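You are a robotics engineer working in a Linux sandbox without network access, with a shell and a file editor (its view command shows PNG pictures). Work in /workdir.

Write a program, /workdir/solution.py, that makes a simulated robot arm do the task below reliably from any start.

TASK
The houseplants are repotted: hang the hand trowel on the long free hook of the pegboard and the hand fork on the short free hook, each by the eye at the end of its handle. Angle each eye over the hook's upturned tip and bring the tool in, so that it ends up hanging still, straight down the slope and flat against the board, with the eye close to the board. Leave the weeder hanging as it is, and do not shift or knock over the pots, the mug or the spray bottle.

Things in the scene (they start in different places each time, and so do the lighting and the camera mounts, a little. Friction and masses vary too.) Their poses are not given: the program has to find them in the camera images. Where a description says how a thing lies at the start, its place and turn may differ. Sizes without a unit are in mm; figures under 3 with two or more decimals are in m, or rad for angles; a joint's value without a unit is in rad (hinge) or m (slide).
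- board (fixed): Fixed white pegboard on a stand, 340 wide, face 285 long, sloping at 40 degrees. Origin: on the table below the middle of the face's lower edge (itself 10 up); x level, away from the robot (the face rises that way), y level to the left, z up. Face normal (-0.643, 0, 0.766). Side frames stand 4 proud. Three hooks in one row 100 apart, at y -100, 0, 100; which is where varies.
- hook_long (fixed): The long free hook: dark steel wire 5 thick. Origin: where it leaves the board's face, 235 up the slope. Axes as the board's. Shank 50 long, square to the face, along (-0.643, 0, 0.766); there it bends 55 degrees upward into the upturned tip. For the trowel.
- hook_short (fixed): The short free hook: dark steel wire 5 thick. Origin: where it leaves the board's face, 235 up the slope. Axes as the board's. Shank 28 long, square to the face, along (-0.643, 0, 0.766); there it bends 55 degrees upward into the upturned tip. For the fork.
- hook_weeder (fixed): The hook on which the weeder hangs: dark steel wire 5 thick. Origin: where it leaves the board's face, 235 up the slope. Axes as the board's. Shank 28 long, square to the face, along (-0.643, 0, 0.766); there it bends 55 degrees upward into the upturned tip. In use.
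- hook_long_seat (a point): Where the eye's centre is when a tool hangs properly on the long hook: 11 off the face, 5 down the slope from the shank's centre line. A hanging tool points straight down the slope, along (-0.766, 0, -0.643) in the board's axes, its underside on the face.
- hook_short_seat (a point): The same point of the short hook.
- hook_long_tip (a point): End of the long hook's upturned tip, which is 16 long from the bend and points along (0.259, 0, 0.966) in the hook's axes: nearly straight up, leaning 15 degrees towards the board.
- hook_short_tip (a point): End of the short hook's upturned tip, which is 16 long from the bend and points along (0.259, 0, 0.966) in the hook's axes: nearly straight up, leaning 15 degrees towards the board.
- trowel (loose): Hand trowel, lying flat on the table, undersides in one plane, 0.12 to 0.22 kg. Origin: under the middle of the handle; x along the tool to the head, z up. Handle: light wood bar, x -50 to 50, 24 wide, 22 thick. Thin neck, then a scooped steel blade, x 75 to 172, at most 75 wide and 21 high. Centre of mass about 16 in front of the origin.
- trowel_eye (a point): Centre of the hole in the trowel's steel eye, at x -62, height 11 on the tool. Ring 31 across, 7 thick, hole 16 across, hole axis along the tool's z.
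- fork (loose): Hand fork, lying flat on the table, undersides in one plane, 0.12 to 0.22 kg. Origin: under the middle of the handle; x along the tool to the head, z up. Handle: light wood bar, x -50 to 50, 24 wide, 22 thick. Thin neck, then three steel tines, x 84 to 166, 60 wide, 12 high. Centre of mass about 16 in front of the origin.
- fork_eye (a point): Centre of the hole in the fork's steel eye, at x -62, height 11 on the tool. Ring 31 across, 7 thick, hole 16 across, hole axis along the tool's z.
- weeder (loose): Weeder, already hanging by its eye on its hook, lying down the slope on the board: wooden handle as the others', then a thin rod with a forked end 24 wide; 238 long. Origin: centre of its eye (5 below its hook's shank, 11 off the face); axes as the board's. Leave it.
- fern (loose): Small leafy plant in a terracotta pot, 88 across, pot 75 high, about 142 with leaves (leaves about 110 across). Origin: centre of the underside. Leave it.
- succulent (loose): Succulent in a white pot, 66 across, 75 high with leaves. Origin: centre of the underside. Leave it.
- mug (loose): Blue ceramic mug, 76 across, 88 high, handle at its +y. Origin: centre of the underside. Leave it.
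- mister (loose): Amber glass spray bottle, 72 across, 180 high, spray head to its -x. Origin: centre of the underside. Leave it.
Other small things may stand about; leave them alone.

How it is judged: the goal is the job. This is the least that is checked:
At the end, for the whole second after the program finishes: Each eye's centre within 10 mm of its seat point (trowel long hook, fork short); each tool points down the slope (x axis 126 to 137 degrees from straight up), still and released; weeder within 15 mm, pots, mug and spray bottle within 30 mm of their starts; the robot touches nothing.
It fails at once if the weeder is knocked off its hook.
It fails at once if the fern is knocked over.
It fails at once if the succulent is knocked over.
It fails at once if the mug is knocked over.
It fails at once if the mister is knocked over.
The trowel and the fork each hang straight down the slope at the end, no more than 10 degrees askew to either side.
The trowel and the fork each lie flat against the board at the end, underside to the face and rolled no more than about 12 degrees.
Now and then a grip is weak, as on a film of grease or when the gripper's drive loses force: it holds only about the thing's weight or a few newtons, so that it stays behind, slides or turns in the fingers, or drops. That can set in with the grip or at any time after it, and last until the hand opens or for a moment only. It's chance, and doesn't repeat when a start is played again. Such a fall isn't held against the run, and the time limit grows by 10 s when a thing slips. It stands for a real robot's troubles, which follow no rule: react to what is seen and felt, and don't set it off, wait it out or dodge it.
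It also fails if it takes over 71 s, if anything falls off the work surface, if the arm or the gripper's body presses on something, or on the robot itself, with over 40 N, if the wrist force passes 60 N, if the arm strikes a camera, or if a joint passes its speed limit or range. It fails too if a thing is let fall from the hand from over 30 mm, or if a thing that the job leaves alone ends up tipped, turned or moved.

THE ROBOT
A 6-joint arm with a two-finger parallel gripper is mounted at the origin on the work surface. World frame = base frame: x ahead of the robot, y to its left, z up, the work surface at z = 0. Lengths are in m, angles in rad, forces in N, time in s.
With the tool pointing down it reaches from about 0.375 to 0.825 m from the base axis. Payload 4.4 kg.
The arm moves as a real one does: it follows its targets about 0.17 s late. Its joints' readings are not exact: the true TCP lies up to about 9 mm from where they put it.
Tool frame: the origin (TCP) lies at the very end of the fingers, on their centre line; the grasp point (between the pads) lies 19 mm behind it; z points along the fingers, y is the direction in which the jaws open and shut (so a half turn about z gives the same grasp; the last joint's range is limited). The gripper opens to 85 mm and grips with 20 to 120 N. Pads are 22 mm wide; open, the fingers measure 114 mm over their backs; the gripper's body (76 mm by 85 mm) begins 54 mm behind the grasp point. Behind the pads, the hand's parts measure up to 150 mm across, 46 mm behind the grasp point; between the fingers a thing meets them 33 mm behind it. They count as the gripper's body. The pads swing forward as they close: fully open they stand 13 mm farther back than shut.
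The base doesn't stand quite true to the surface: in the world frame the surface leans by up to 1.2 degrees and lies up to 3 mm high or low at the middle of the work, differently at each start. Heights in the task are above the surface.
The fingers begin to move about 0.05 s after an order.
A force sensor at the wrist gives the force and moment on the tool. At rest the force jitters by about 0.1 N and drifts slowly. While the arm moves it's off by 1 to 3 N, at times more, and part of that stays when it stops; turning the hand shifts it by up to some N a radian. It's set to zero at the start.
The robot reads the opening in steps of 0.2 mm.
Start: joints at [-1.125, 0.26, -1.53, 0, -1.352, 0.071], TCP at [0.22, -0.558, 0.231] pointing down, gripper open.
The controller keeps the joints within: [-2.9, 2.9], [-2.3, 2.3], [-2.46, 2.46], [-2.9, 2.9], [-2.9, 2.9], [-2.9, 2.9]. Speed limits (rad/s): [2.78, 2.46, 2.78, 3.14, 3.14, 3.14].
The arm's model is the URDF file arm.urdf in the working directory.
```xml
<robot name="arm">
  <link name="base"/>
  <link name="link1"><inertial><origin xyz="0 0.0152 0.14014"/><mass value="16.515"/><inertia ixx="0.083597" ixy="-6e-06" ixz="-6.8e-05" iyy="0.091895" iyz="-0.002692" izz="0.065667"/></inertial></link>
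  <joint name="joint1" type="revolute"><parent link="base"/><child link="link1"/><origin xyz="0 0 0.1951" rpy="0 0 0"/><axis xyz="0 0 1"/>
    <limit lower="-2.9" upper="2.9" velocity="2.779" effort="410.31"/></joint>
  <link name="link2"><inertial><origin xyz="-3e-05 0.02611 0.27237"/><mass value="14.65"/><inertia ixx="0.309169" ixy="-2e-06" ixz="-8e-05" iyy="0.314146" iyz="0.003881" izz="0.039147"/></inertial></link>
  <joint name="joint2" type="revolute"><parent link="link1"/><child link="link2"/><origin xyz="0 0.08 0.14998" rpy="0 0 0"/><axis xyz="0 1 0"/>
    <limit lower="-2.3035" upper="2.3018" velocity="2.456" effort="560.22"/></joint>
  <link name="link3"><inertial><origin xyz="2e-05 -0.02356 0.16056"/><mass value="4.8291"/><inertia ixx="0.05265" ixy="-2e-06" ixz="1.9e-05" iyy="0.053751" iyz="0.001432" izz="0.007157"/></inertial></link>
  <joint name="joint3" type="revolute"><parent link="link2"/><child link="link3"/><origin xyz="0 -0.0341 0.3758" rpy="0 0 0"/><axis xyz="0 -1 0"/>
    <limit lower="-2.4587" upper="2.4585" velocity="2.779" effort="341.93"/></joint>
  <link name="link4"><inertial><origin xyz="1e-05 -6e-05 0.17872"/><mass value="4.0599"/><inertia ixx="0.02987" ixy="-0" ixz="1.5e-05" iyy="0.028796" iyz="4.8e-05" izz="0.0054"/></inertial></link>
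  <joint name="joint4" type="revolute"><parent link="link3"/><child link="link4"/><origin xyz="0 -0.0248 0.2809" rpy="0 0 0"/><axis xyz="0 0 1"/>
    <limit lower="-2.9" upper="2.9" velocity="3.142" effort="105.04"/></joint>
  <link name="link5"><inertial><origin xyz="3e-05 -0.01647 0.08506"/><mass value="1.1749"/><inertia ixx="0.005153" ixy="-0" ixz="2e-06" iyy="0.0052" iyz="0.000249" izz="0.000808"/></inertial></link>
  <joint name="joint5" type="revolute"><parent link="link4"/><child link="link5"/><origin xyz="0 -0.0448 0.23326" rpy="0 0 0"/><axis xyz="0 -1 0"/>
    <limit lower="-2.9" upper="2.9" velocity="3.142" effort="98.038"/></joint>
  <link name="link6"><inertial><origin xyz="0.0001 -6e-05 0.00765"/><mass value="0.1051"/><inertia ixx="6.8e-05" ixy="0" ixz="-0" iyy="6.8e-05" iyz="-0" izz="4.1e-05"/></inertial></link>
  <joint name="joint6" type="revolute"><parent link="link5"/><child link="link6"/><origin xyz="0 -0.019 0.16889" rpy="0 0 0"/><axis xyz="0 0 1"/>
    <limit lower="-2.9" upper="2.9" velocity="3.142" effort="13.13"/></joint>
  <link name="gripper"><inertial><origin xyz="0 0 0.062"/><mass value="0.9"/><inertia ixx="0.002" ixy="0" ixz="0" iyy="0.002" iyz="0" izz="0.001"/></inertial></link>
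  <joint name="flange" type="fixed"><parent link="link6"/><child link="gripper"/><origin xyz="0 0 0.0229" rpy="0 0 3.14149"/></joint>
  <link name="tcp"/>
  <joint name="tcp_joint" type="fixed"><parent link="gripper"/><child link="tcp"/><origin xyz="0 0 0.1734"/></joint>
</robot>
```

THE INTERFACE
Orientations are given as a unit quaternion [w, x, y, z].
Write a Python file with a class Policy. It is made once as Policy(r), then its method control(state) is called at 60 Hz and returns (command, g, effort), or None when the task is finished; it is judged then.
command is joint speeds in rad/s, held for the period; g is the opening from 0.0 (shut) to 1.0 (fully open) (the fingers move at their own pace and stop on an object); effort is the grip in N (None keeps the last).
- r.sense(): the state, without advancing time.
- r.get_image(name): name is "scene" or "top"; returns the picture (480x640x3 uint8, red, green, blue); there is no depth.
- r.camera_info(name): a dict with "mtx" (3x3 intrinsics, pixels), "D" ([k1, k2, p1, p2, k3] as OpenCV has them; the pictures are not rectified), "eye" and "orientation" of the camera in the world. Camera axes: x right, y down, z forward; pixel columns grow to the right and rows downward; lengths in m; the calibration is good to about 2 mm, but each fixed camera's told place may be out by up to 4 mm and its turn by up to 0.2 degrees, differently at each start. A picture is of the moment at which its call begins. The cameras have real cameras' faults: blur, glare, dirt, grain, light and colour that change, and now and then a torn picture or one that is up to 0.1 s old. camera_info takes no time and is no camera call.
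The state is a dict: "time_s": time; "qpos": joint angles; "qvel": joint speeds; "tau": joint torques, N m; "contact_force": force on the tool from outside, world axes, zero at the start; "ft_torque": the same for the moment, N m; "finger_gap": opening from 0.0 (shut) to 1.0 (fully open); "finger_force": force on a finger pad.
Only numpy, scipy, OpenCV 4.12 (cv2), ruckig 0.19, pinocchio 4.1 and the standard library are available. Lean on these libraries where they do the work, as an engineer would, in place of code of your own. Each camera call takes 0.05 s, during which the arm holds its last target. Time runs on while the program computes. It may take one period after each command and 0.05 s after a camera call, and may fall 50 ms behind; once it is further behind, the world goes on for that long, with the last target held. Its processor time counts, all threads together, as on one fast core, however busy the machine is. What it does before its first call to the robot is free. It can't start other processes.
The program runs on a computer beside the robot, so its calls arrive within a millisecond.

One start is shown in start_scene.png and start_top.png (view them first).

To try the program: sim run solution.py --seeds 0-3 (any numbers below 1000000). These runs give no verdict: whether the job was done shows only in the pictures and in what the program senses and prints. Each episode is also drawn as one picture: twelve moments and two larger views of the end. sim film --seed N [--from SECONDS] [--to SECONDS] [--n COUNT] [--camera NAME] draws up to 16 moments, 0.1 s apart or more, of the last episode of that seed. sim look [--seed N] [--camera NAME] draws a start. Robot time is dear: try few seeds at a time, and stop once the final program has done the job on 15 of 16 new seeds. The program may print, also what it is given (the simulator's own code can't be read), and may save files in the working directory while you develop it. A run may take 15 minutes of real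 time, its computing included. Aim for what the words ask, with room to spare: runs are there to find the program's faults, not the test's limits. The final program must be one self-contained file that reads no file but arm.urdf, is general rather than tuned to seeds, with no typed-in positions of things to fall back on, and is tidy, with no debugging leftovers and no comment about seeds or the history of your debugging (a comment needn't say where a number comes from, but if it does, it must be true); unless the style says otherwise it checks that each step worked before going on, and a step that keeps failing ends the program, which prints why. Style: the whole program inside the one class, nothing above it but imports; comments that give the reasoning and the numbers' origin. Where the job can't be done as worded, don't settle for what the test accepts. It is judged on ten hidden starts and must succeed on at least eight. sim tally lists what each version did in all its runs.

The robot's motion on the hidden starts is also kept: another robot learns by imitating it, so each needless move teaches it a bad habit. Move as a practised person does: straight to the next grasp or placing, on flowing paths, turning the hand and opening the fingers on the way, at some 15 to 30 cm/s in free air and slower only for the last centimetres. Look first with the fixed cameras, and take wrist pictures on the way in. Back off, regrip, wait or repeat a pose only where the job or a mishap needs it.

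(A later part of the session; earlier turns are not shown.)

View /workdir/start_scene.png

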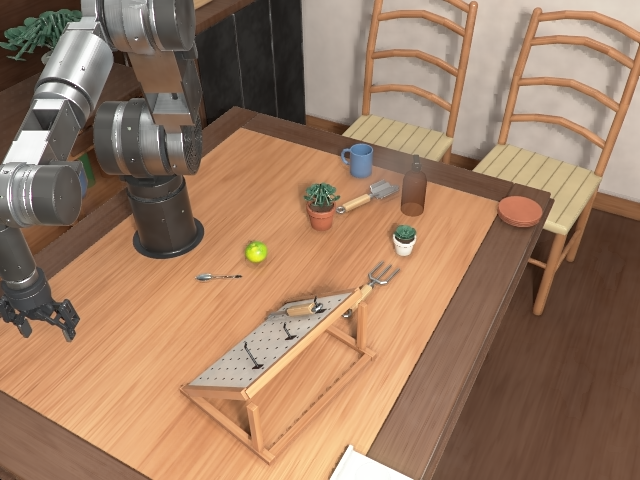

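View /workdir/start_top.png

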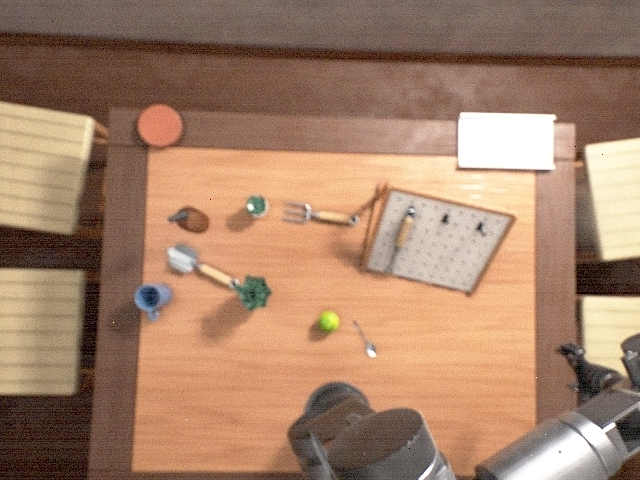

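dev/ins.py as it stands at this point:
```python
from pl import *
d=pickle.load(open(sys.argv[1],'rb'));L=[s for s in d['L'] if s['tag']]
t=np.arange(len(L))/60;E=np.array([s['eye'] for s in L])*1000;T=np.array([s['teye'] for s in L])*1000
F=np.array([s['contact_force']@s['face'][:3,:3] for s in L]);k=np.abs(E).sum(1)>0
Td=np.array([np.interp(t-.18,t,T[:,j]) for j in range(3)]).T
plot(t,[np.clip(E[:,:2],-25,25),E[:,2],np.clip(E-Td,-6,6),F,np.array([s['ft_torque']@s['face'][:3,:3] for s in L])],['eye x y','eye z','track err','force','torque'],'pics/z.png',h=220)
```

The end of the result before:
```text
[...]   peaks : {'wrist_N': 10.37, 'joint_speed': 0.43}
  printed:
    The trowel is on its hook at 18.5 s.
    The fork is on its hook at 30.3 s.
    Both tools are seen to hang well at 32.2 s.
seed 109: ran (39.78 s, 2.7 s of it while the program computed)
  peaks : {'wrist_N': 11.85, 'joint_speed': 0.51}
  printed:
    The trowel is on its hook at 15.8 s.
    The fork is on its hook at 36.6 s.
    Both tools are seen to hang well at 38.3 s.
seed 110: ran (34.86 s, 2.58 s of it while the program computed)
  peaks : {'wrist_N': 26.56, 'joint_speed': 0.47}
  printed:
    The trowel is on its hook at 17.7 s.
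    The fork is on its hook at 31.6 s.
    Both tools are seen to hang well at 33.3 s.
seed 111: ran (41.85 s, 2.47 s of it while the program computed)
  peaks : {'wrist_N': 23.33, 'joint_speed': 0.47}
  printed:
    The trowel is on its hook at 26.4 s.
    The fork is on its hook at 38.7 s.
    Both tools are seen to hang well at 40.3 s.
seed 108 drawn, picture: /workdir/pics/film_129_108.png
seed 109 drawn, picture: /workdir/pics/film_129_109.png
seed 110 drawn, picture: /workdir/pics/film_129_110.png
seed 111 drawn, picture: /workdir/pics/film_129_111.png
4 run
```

```bash
cd /workdir; cat > dev/ends.py <<'EOF'
import cv2,sys,glob,os,numpy as np
rows=[]
for s in sys.argv[1:]:
    f=max(glob.glob(f'pics/film_*_{s}.png'),key=os.path.getmtime);im=cv2.imread(f)
    a,b=im[0:225,0:300],im[450:675,900:1200];R=lambda i,w,h:cv2.resize(i,(w,h),interpolation=cv2.INTER_CUBIC)
    blend=np.dstack([a[...,1],b[...,1],b[...,1]])[50:170,110:260]
    top=im[675+130:675+310,290:530];sc=im[675+230:675+410,600+110:600+390]
    r=np.hstack([R(blend,450,360),R(top,480,360),R(sc,560,360)]);cv2.putText(r,s,(5,25),0,.9,(0,0,255),2);rows.append(r)
cv2.imwrite('pics/z.png',np.vstack(rows))
EOF
python3 dev/ends.py 104 105 106 107; cp pics/z.png pics/z1.png; python3 dev/ends.py 108 109 110 111
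```

View /workdir/pics/z1.png

View /workdir/pics/z.png

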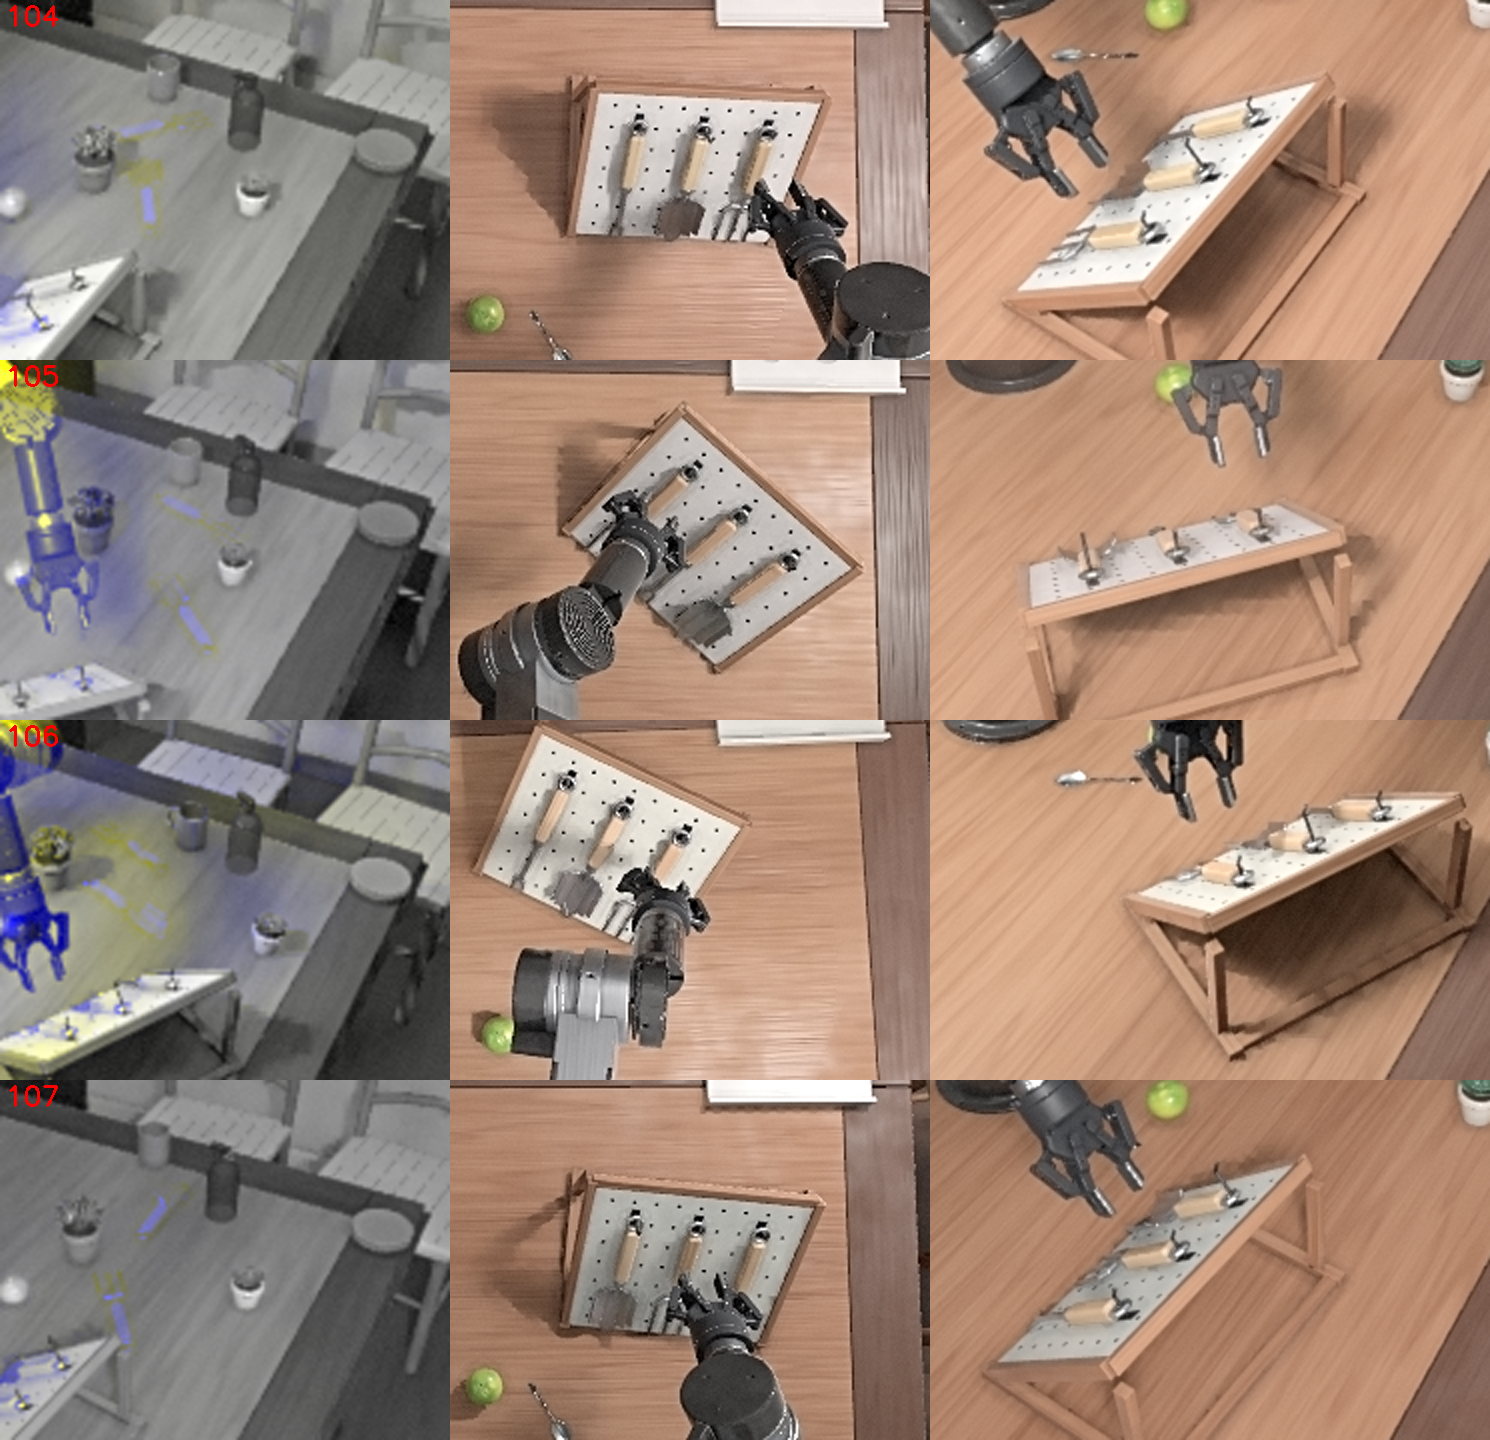

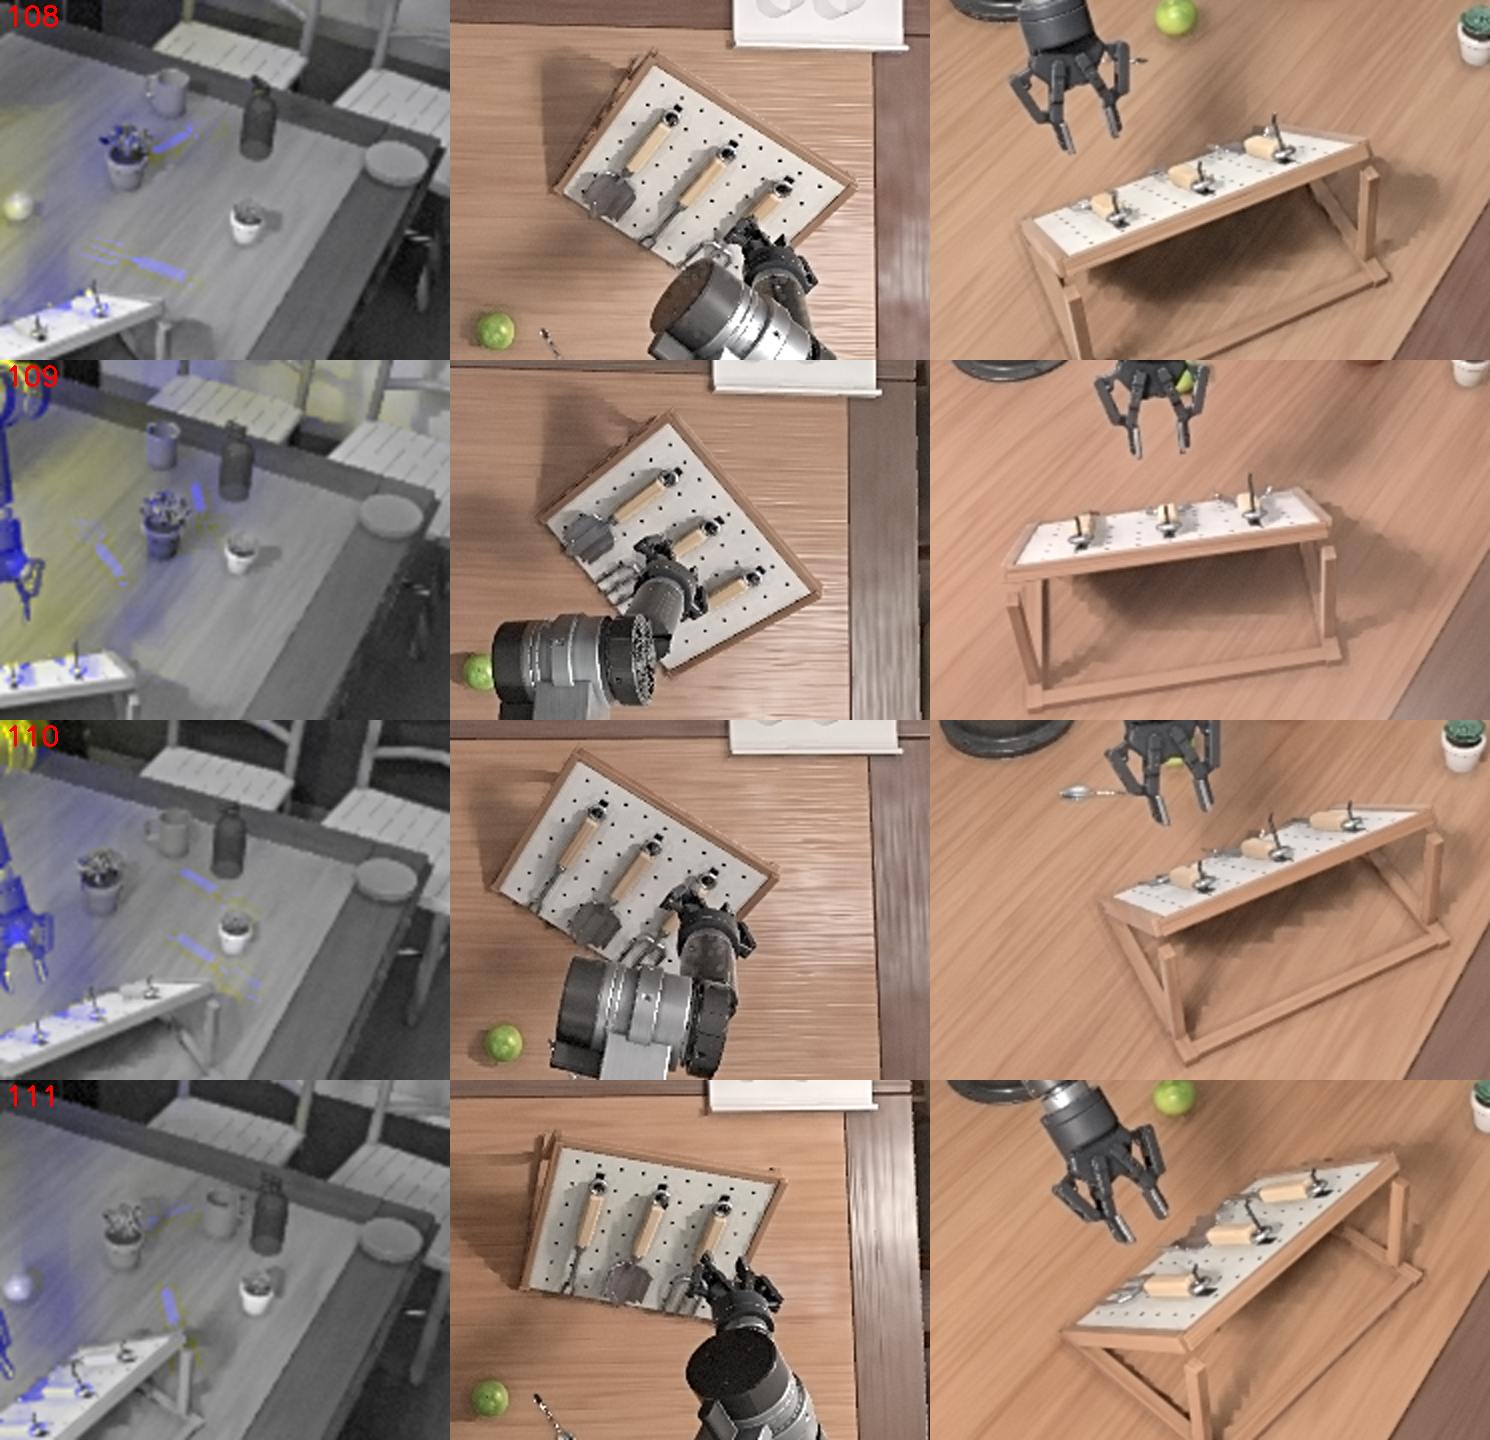

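```bash
cd /workdir; sim run solution.py --seeds 112-115 | tee -a dev/final.log | sed 's/(forces smoothed.*limit)//'
```

```bash
cd /workdir; sim run solution.py --seeds 116-119 | tee -a dev/final.log | sed 's/(forces smoothed.*limit)//'; python3 dev/ends.py 112 113 114 115; cp pics/z.png pics/z1.png; python3 dev/ends.py 116 117 118 119
```

View /workdir/pics/z1.png

View /workdir/pics/z.png

```text
seed 112: ran (32.69 s, 2.29 s of it while the program computed)
  peaks : {'wrist_N': 14.7, 'joint_speed': 0.35}
  printed:
    The trowel is on its hook at 16.6 s.
    The fork is on its hook at 29.5 s.
    Both tools are seen to hang well at 31.2 s.
seed 113: ran (32.77 s, 2.08 s of it while the program computed)
  peaks : {'wrist_N': 25.79, 'joint_speed': 0.33}
  printed:
    The trowel is on its hook at 18.2 s.
    The fork is on its hook at 29.5 s.
    Both tools are seen to hang well at 31.3 s.
seed 114: ran (35.52 s, 2.63 s of it while the program computed)
  peaks : {'wrist_N': 22.89, 'joint_speed': 0.3}
  printed:
    The trowel is on its hook at 18.8 s.
    The fork is on its hook at 32.3 s.
    Both tools are seen to hang well at 34.0 s.
seed 115: ran (42.29 s, 3.42 s of it while the program computed)
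  peaks : {'wrist_N': 27.72, 'joint_speed': 0.47}
  printed:
    Setback with the trowel at 10.3 s: it slipped out of the fingers
    The trowel is on its hook at 24.7 s.
    The fork is on its hook at 39.1 s.
    Both tools are seen to hang well at 40.8 s.
seed 112 drawn, picture: /workdir/pics/film_133_112.png
seed 113 drawn, picture: /workdir/pics/film_133_113.png
seed 114 drawn, picture: /workdir/pics/film_133_114.png
seed 115 drawn, picture: /workdir/pics/film_133_115.png
4 run
```

```text
seed 116: ran (36.32 s, 3.78 s of it while the program computed)
  peaks : {'wrist_N': 13.22, 'joint_speed': 0.32}
  printed:
    The trowel is on its hook at 19.8 s.
    The fork is on its hook at 33.1 s.
    Both tools are seen to hang well at 34.8 s.
seed 117: ran (32.37 s, 2.27 s of it while the program computed)
  peaks : {'wrist_N': 10.57, 'joint_speed': 0.45}
  printed:
    The trowel is on its hook at 17.7 s.
    The fork is on its hook at 29.1 s.
    Both tools are seen to hang well at 30.9 s.
seed 118: ran (42.66 s, 3.51 s of it while the program computed)
  peaks : {'wrist_N': 11.47, 'joint_speed': 0.46}
  printed:
    The trowel is on its hook at 25.3 s.
    The fork is on its hook at 39.5 s.
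    Both tools are seen to hang well at 41.1 s.
seed 119: ran (32.62 s, 2.28 s of it while the program computed)
  peaks : {'wrist_N': 15.26, 'joint_speed': 0.48}
  printed:
    The trowel is on its hook at 17.3 s.
    The fork is on its hook at 29.4 s.
    Both tools are seen to hang well at 31.1 s.
seed 116 drawn, picture: /workdir/pics/film_137_116.png
seed 117 drawn, picture: /workdir/pics/film_137_117.png
seed 118 drawn, picture: /workdir/pics/film_137_118.png
seed 119 drawn, picture: /workdir/pics/film_137_119.png
4 run
```

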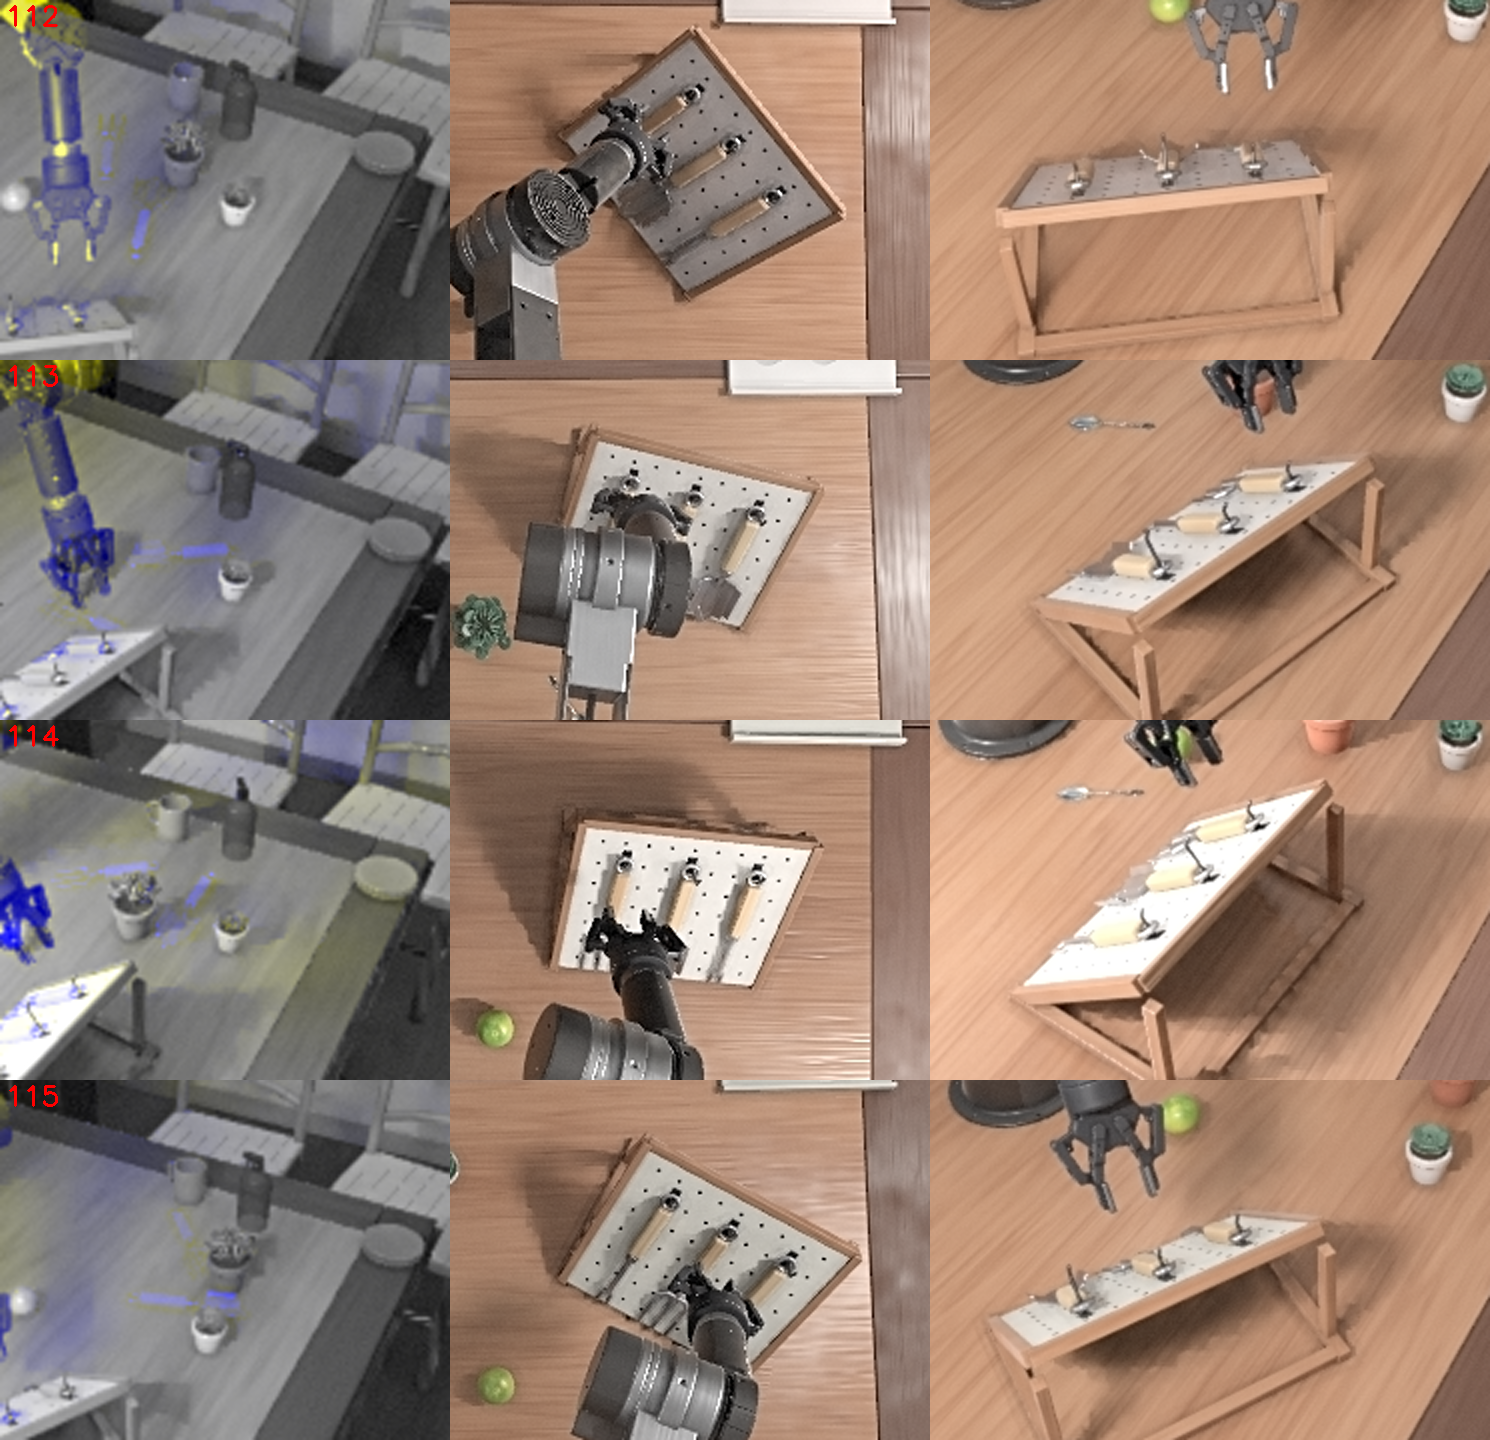

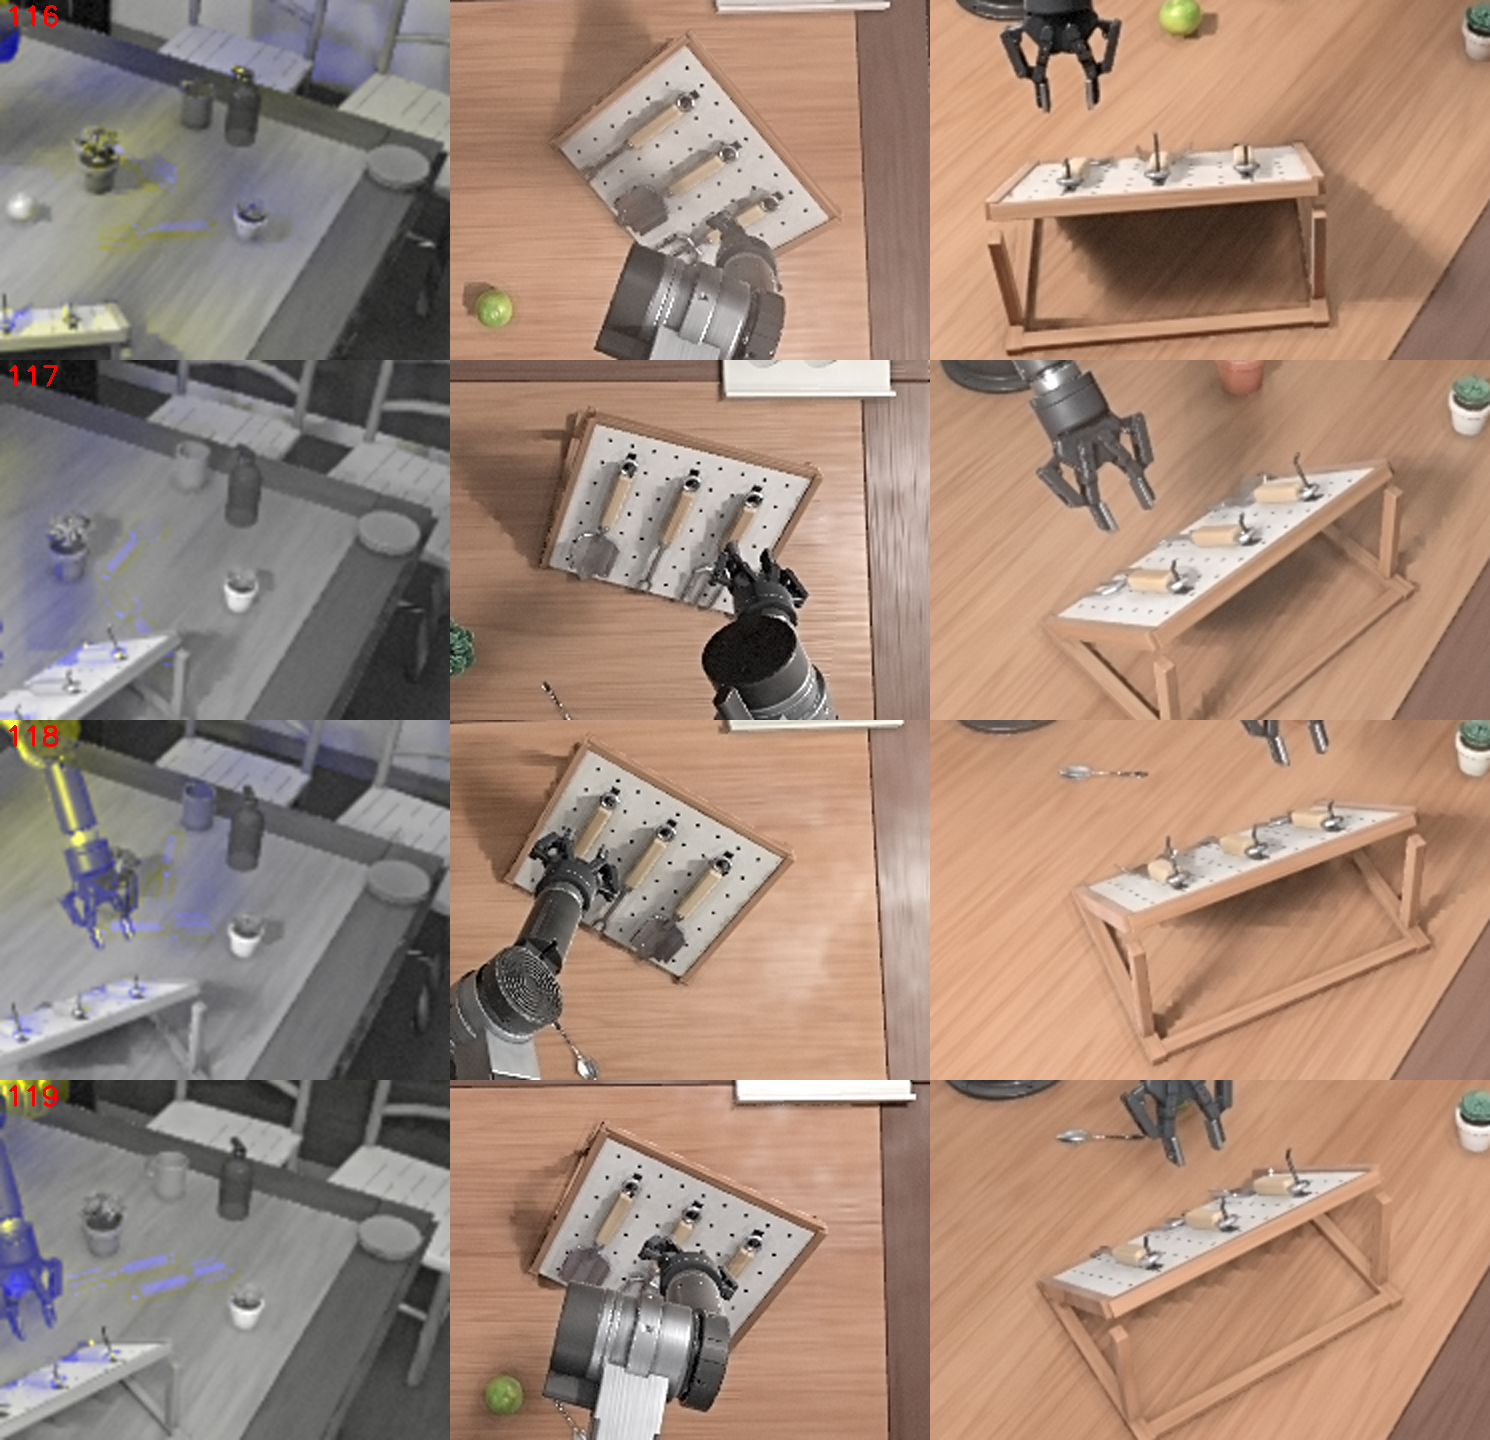

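```bash
cd /workdir; python3 - <<'EOF'
import cv2,numpy as np,glob
cv2.imwrite('pics/z.png',np.vstack([cv2.imread(glob.glob(f'pics/film_*_{s}.png')[0])[:675] for s in (109,111,118)]))
EOF
sim tally | tail -22 | cut -c1-220; md5sum solution.py; grep -nE "seed|DBG|dbg|pickle|open\(" solution.py; grep -nE "^\S" solution.py; grep -n "#" solution.py | sed -n '18,200p' | cut -c1-125
```

View /workdir/pics/z.png

```text
versions 1-8: 84 runs
version 9, dev/dbg.py: 4 runs, on seeds 2-3,6-7; peak wrist force 38 N, highest fall 1 mm, largest shift of a thing to be left alone 0 mm
version 10, dev/dbg.py: 12 runs, on seeds 8-19; peak wrist force 67 N, highest fall 50 mm, largest shift of a thing to be left alone 0 mm
version 11, dev/dbg.py: 4 runs, on seeds 9,11,14-15; peak wrist force 37 N, highest fall 1 mm, largest shift of a thing to be left alone 0 mm
version 12, dev/dbg.py: 2 runs, on seeds 11,15; peak wrist force 18 N, highest fall 69 mm, largest shift of a thing to be left alone 0 mm
version 13, dev/dbg.py: 2 runs, on seeds 9,11; peak wrist force 16 N, highest fall 94 mm, largest shift of a thing to be left alone 0 mm
version 14, dev/dbg.py: 4 runs, on seeds 20,35,38,51; peak wrist force 32 N, highest fall 1 mm, largest shift of a thing to be left alone 3 mm
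version 15, dev/t2.py: 1 runs, on seeds 21; peak wrist force 12 N, highest fall 0 mm, largest shift of a thing to be left alone 0 mm
version 16, dev/t2.py: 1 runs, on seeds 21; peak wrist force 16 N, highest fall 1 mm, largest shift of a thing to be left alone 0 mm
version 17, solution.py: 4 runs, on seeds 100-103; peak wrist force 60 N, highest fall 3 mm, largest shift of a thing to be left alone 0 mm
version 18, dev/dbg.py: 1 runs, on seeds 100; peak wrist force 21 N, highest fall 1 mm, largest shift of a thing to be left alone 0 mm
version 19, dev/dbg.py: 2 runs, on seeds 14,100; peak wrist force 24 N, highest fall 3 mm, largest shift of a thing to be left alone 0 mm
version 20, solution.py as it stands: 16 runs, on seeds 104-119; peak wrist force 32 N, highest fall 12 mm, largest shift of a thing to be left alone 0 mm
5cb779bb6a442e0f7db83936067bf692  solution.py
1:import itertools
3:import cv2
4:import numpy as np
5:import pinocchio as pin
6:import ruckig
7:from scipy.spatial.transform import Rotation
10:class Policy:
82:        self.clutter = []      # (x, y, radius) of unlisted things
83:        self.hook_y = {}       # hook: y on the board in mm
85:        self.propped = set()   # fallen tools that do not lie flat on a surface
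86:        self.last_lay = None   # anchor of the tool in hand before it was taken
87:        self.lost_at = None    # where a missing tool was last believed to be
88:        self.bare = {}         # camera: picture with the free hooks still empty
89:        self.backdrop = {}     # camera: picture of the scene without the tool in hand
105:    # ---------------------------------------------------------------- frames and the filter
146:            # The surface's height is bounded at the middle of the work, some 0.55 m out.
177:    # ---------------------------------------------------------------- shape models
178:    # A shape is a list of convex pieces (paint, corner points in mm). A paint is a layer of the
179:    # drawing, whose colour is left to the fit. Sizes that the task does not give were measured in
180:    # sample pictures.
202:        for xs in ((-50, -35), (-35, 35), (35, 50)):   # the handle, with bevelled edges
205:        shape.append((2, self.drum(8.4, (50, 61))[:, ::-1] + (0, 0, 11)))   # ferrule
206:        shape.append((2, self.rod((60, 0, 11), (82, 0, 6), 5)))             # neck
249:    # ---------------------------------------------------------------- pictures
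281:        stretch = 1 + k1 * (u * u + v * v)   # the other distortion terms are zero for both cameras
346:        REACH = 10   # pixels by which the prior may be out
349:        # What the drawing gets wrong does not average out. Allow 0.5 mm and 4 mrad for that, and
350:        # 1 % along the line of sight, where only the apparent size tells.
366:        # A tool on the white face is swamped by its own shadow, which greyness does not see.
373:            # Colour is more blurred than brightness; one more pixel of blur evens that out.
394:            # Bright parts bloom: a layer along the edges keeps that from passing for nearness.
401:        # The prior can be several pixels out, so first slide the drawing over the picture.
423:        # Then refine it, coarse to sharp. Each probe moves the drawing by about half a pixel.
442:                    # Neighbouring pixels err together: about 25 of them count as one reading.
464:    # ---------------------------------------------------------------- finding things
483:        # The board faces the robot to within some 50 degrees.
497:        # The face alone gives the pose well enough to compare the six orders of the hooks.
541:        # Radius and heights of the coloured part: the leaves, or the body.
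555:                scores = (a + 0.2) * b   # the board can hide a pot from the scene camera
559:            if name == "mug":   # its handle is the blue that sticks out, as far as 66 mm
629:            for _ in range(3):   # the strongest responses, judged by normalised correlation
689:        # The right pose has change on the tool's body and none just beside it.
733:                if off < 0.02:   # so high on the slope only the hook can be holding it
746:        for name in self.HOOK_OF:   # the trowel first: its blade also fills the fork's template
752:    # ---------------------------------------------------------------- motion
832:                self.effort = 70.0   # not before it is off the surface: squeezing presses it down
833:            # The sensor is off by several newtons while the arm moves.
863:        for k in range(1, steps + 15):   # the arm arrives 0.2 s after its target
872:    # ---------------------------------------------------------------- clearance and planning
883:        links = [((half + 7, back + 7), (half + 7, back + 42), 4.5, 5),   # finger
884:                 ((half + 25, back + 45), knuckle, 6, 6),                 # outer link
885:                 ((half + 8, back + 48), (13, 92), 12, 4)]                # inner link
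922:            if name == "fern":   # its pot tapers and is narrower than its leaves
928:        for x, y, r in 1000 * np.reshape(self.clutter, (-1, 3)):   # taken to be as high as wide
964:        singular = q[4] > -0.2 - spare   # the wrist is, with joint 5 near zero
992:        # Averaging over 8 mm of wire rounds the bend as the ring does.
1031:        # The way in, along the fingers, has to be free as well.
1070:        places = places[abs(np.hypot(places[:, 0], places[:, 1]) - 0.57) < 0.14]   # in easy reach
1170:            # With joint 3 at its limit the wrist is 0.333 m from the shoulder (arm.urdf).
1176:        if ends[0, :-1].min() > 0.02:   # already in the clear
1181:            # Top speeds: 0.2 to 0.3 m/s, 1.5 rad/s of spin and 0.7 rad/s for the other turns.
1187:            # The way in waits for the way out to end: a quick up and down makes the arm overshoot.
1194:            # Joint friction can make a slanting start dip, so the first 15 mm go straight up.
1198:            # A straight line between far bearings would pass too near the base: bow it outwards.
1207:            # Wanted: 30 mm, or near either end what is there plus a tenth of the way gone.
1215:        # First the best height for both ends together, then each end for itself.
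1223:    # ---------------------------------------------------------------- the job
1245:        # The surface is as hard as the arm (100 N/mm), so as far as its height is in doubt the
1246:        # fingers creep at 6.5 mm/s. If the doubt is too large for a good grip they feel for it.
1264:            for _ in range(15):   # at once, since joint friction delays every reversal
1269:        # The pads swing forward as they close and would press the handle into the surface, unless
1270:        # the arm is already on its way up, as it is after a touch.
1284:        # The jaws centre and square the handle; its place along them and its pitch carry over.
1287:        self.x[self.STATE[name]][2] -= 0.0015   # it is seen to sit this much lower, on average
1294:            if self.hung:   # what the arm hides now is taken from the older picture
1319:        # The arm can overshoot a route's end by 10 mm and the table does not give. So the route
1320:        # ends 18 mm up, and the tool is lowered slowly and let go 6 mm above the table.
1336:        # In sample pictures the evidence was typically 0.7 for the right pose, and seldom over 0.65
1337:        # for one turned by 0.2 rad. A weak grip lets the tool turn about the line of the jaws, so
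1338:        # in doubt try a turn each way and, if that fits better, the whole range.
1362:        # What the last look found is put right over the first 6 mm, or beforehand if it is much.
1366:        along_shank = (end - 0.006) / 1.8   # the hand takes 1.8 s to tilt
1376:            # At the tip, an upward push means that the tool has come down on it.
1378:                for hand in gone[::-1][9:]:   # the arm is 10 periods behind its target
1381:                # Well above the ring only the handle's butt can meet the tip. The ring's round
1382:                # section pushes towards the better place.
1385:            # Give way to the wire, beyond the 3 N by which the moving sensor is off.
1388:            # The butt passes the tip 15 mm before the eye does; by then the arm must be on line.
1409:            # A weak grip slides before the pull shows; then the pictures have to tell.
1446:            part = self.STATE[name]   # the contact may have moved it in the fingers
1454:            # A pot beside the handle, or the range of joint 6, bars every grip from which it
1455:            # could be hung: draw it out, or turn it, first.
1476:        if hand[2, 3] < 0.25:   # higher than that, it is clear of the hooks already
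1492:        # A first look from where the arm stands, then from one side, then, content with a poorer
1493:        # match, from the other.
1505:            # Most often it has simply stayed behind.
1510:                for other in set(self.anchor) - {name} - self.hung:   # it may have been struck
```

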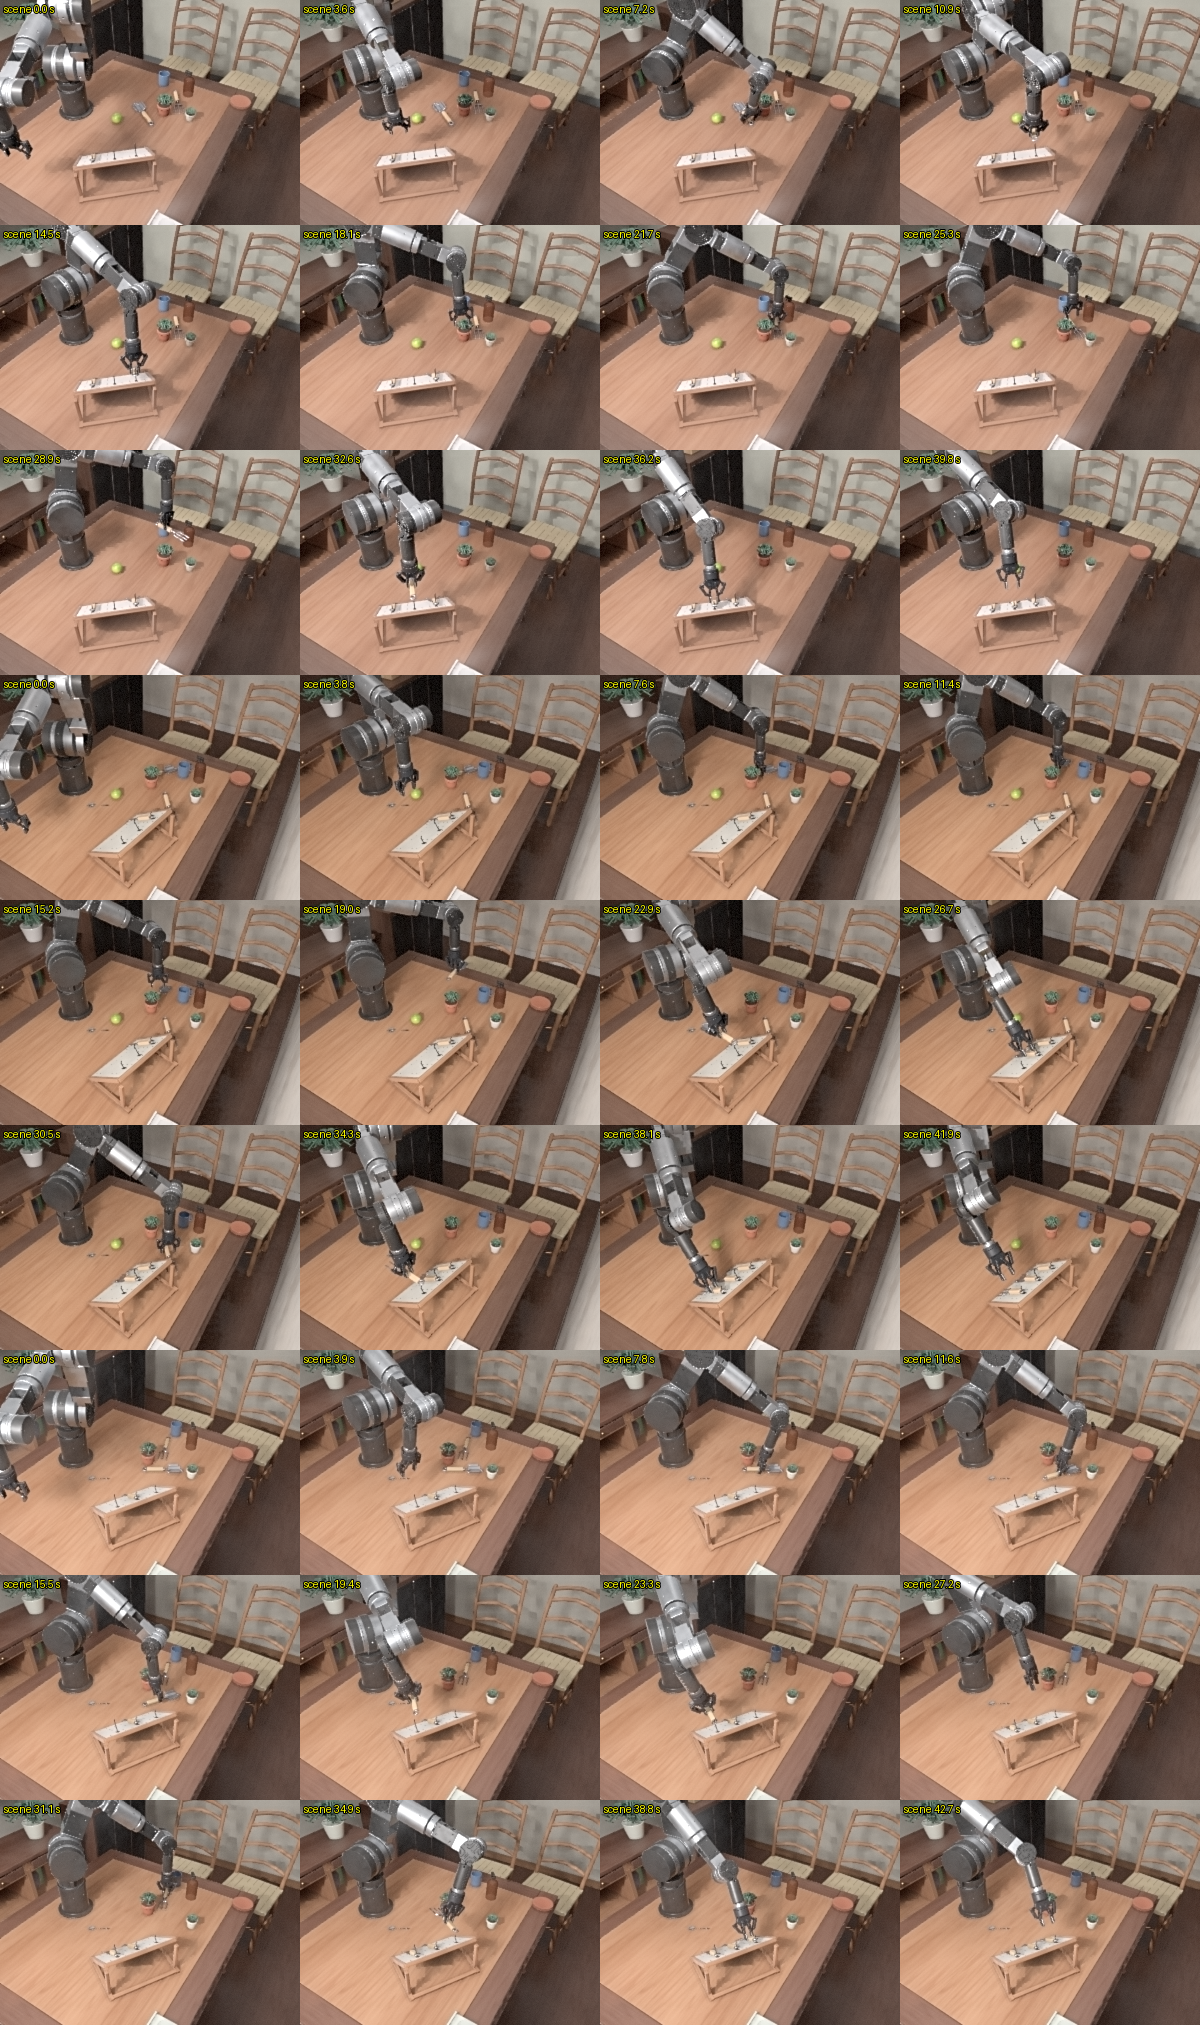

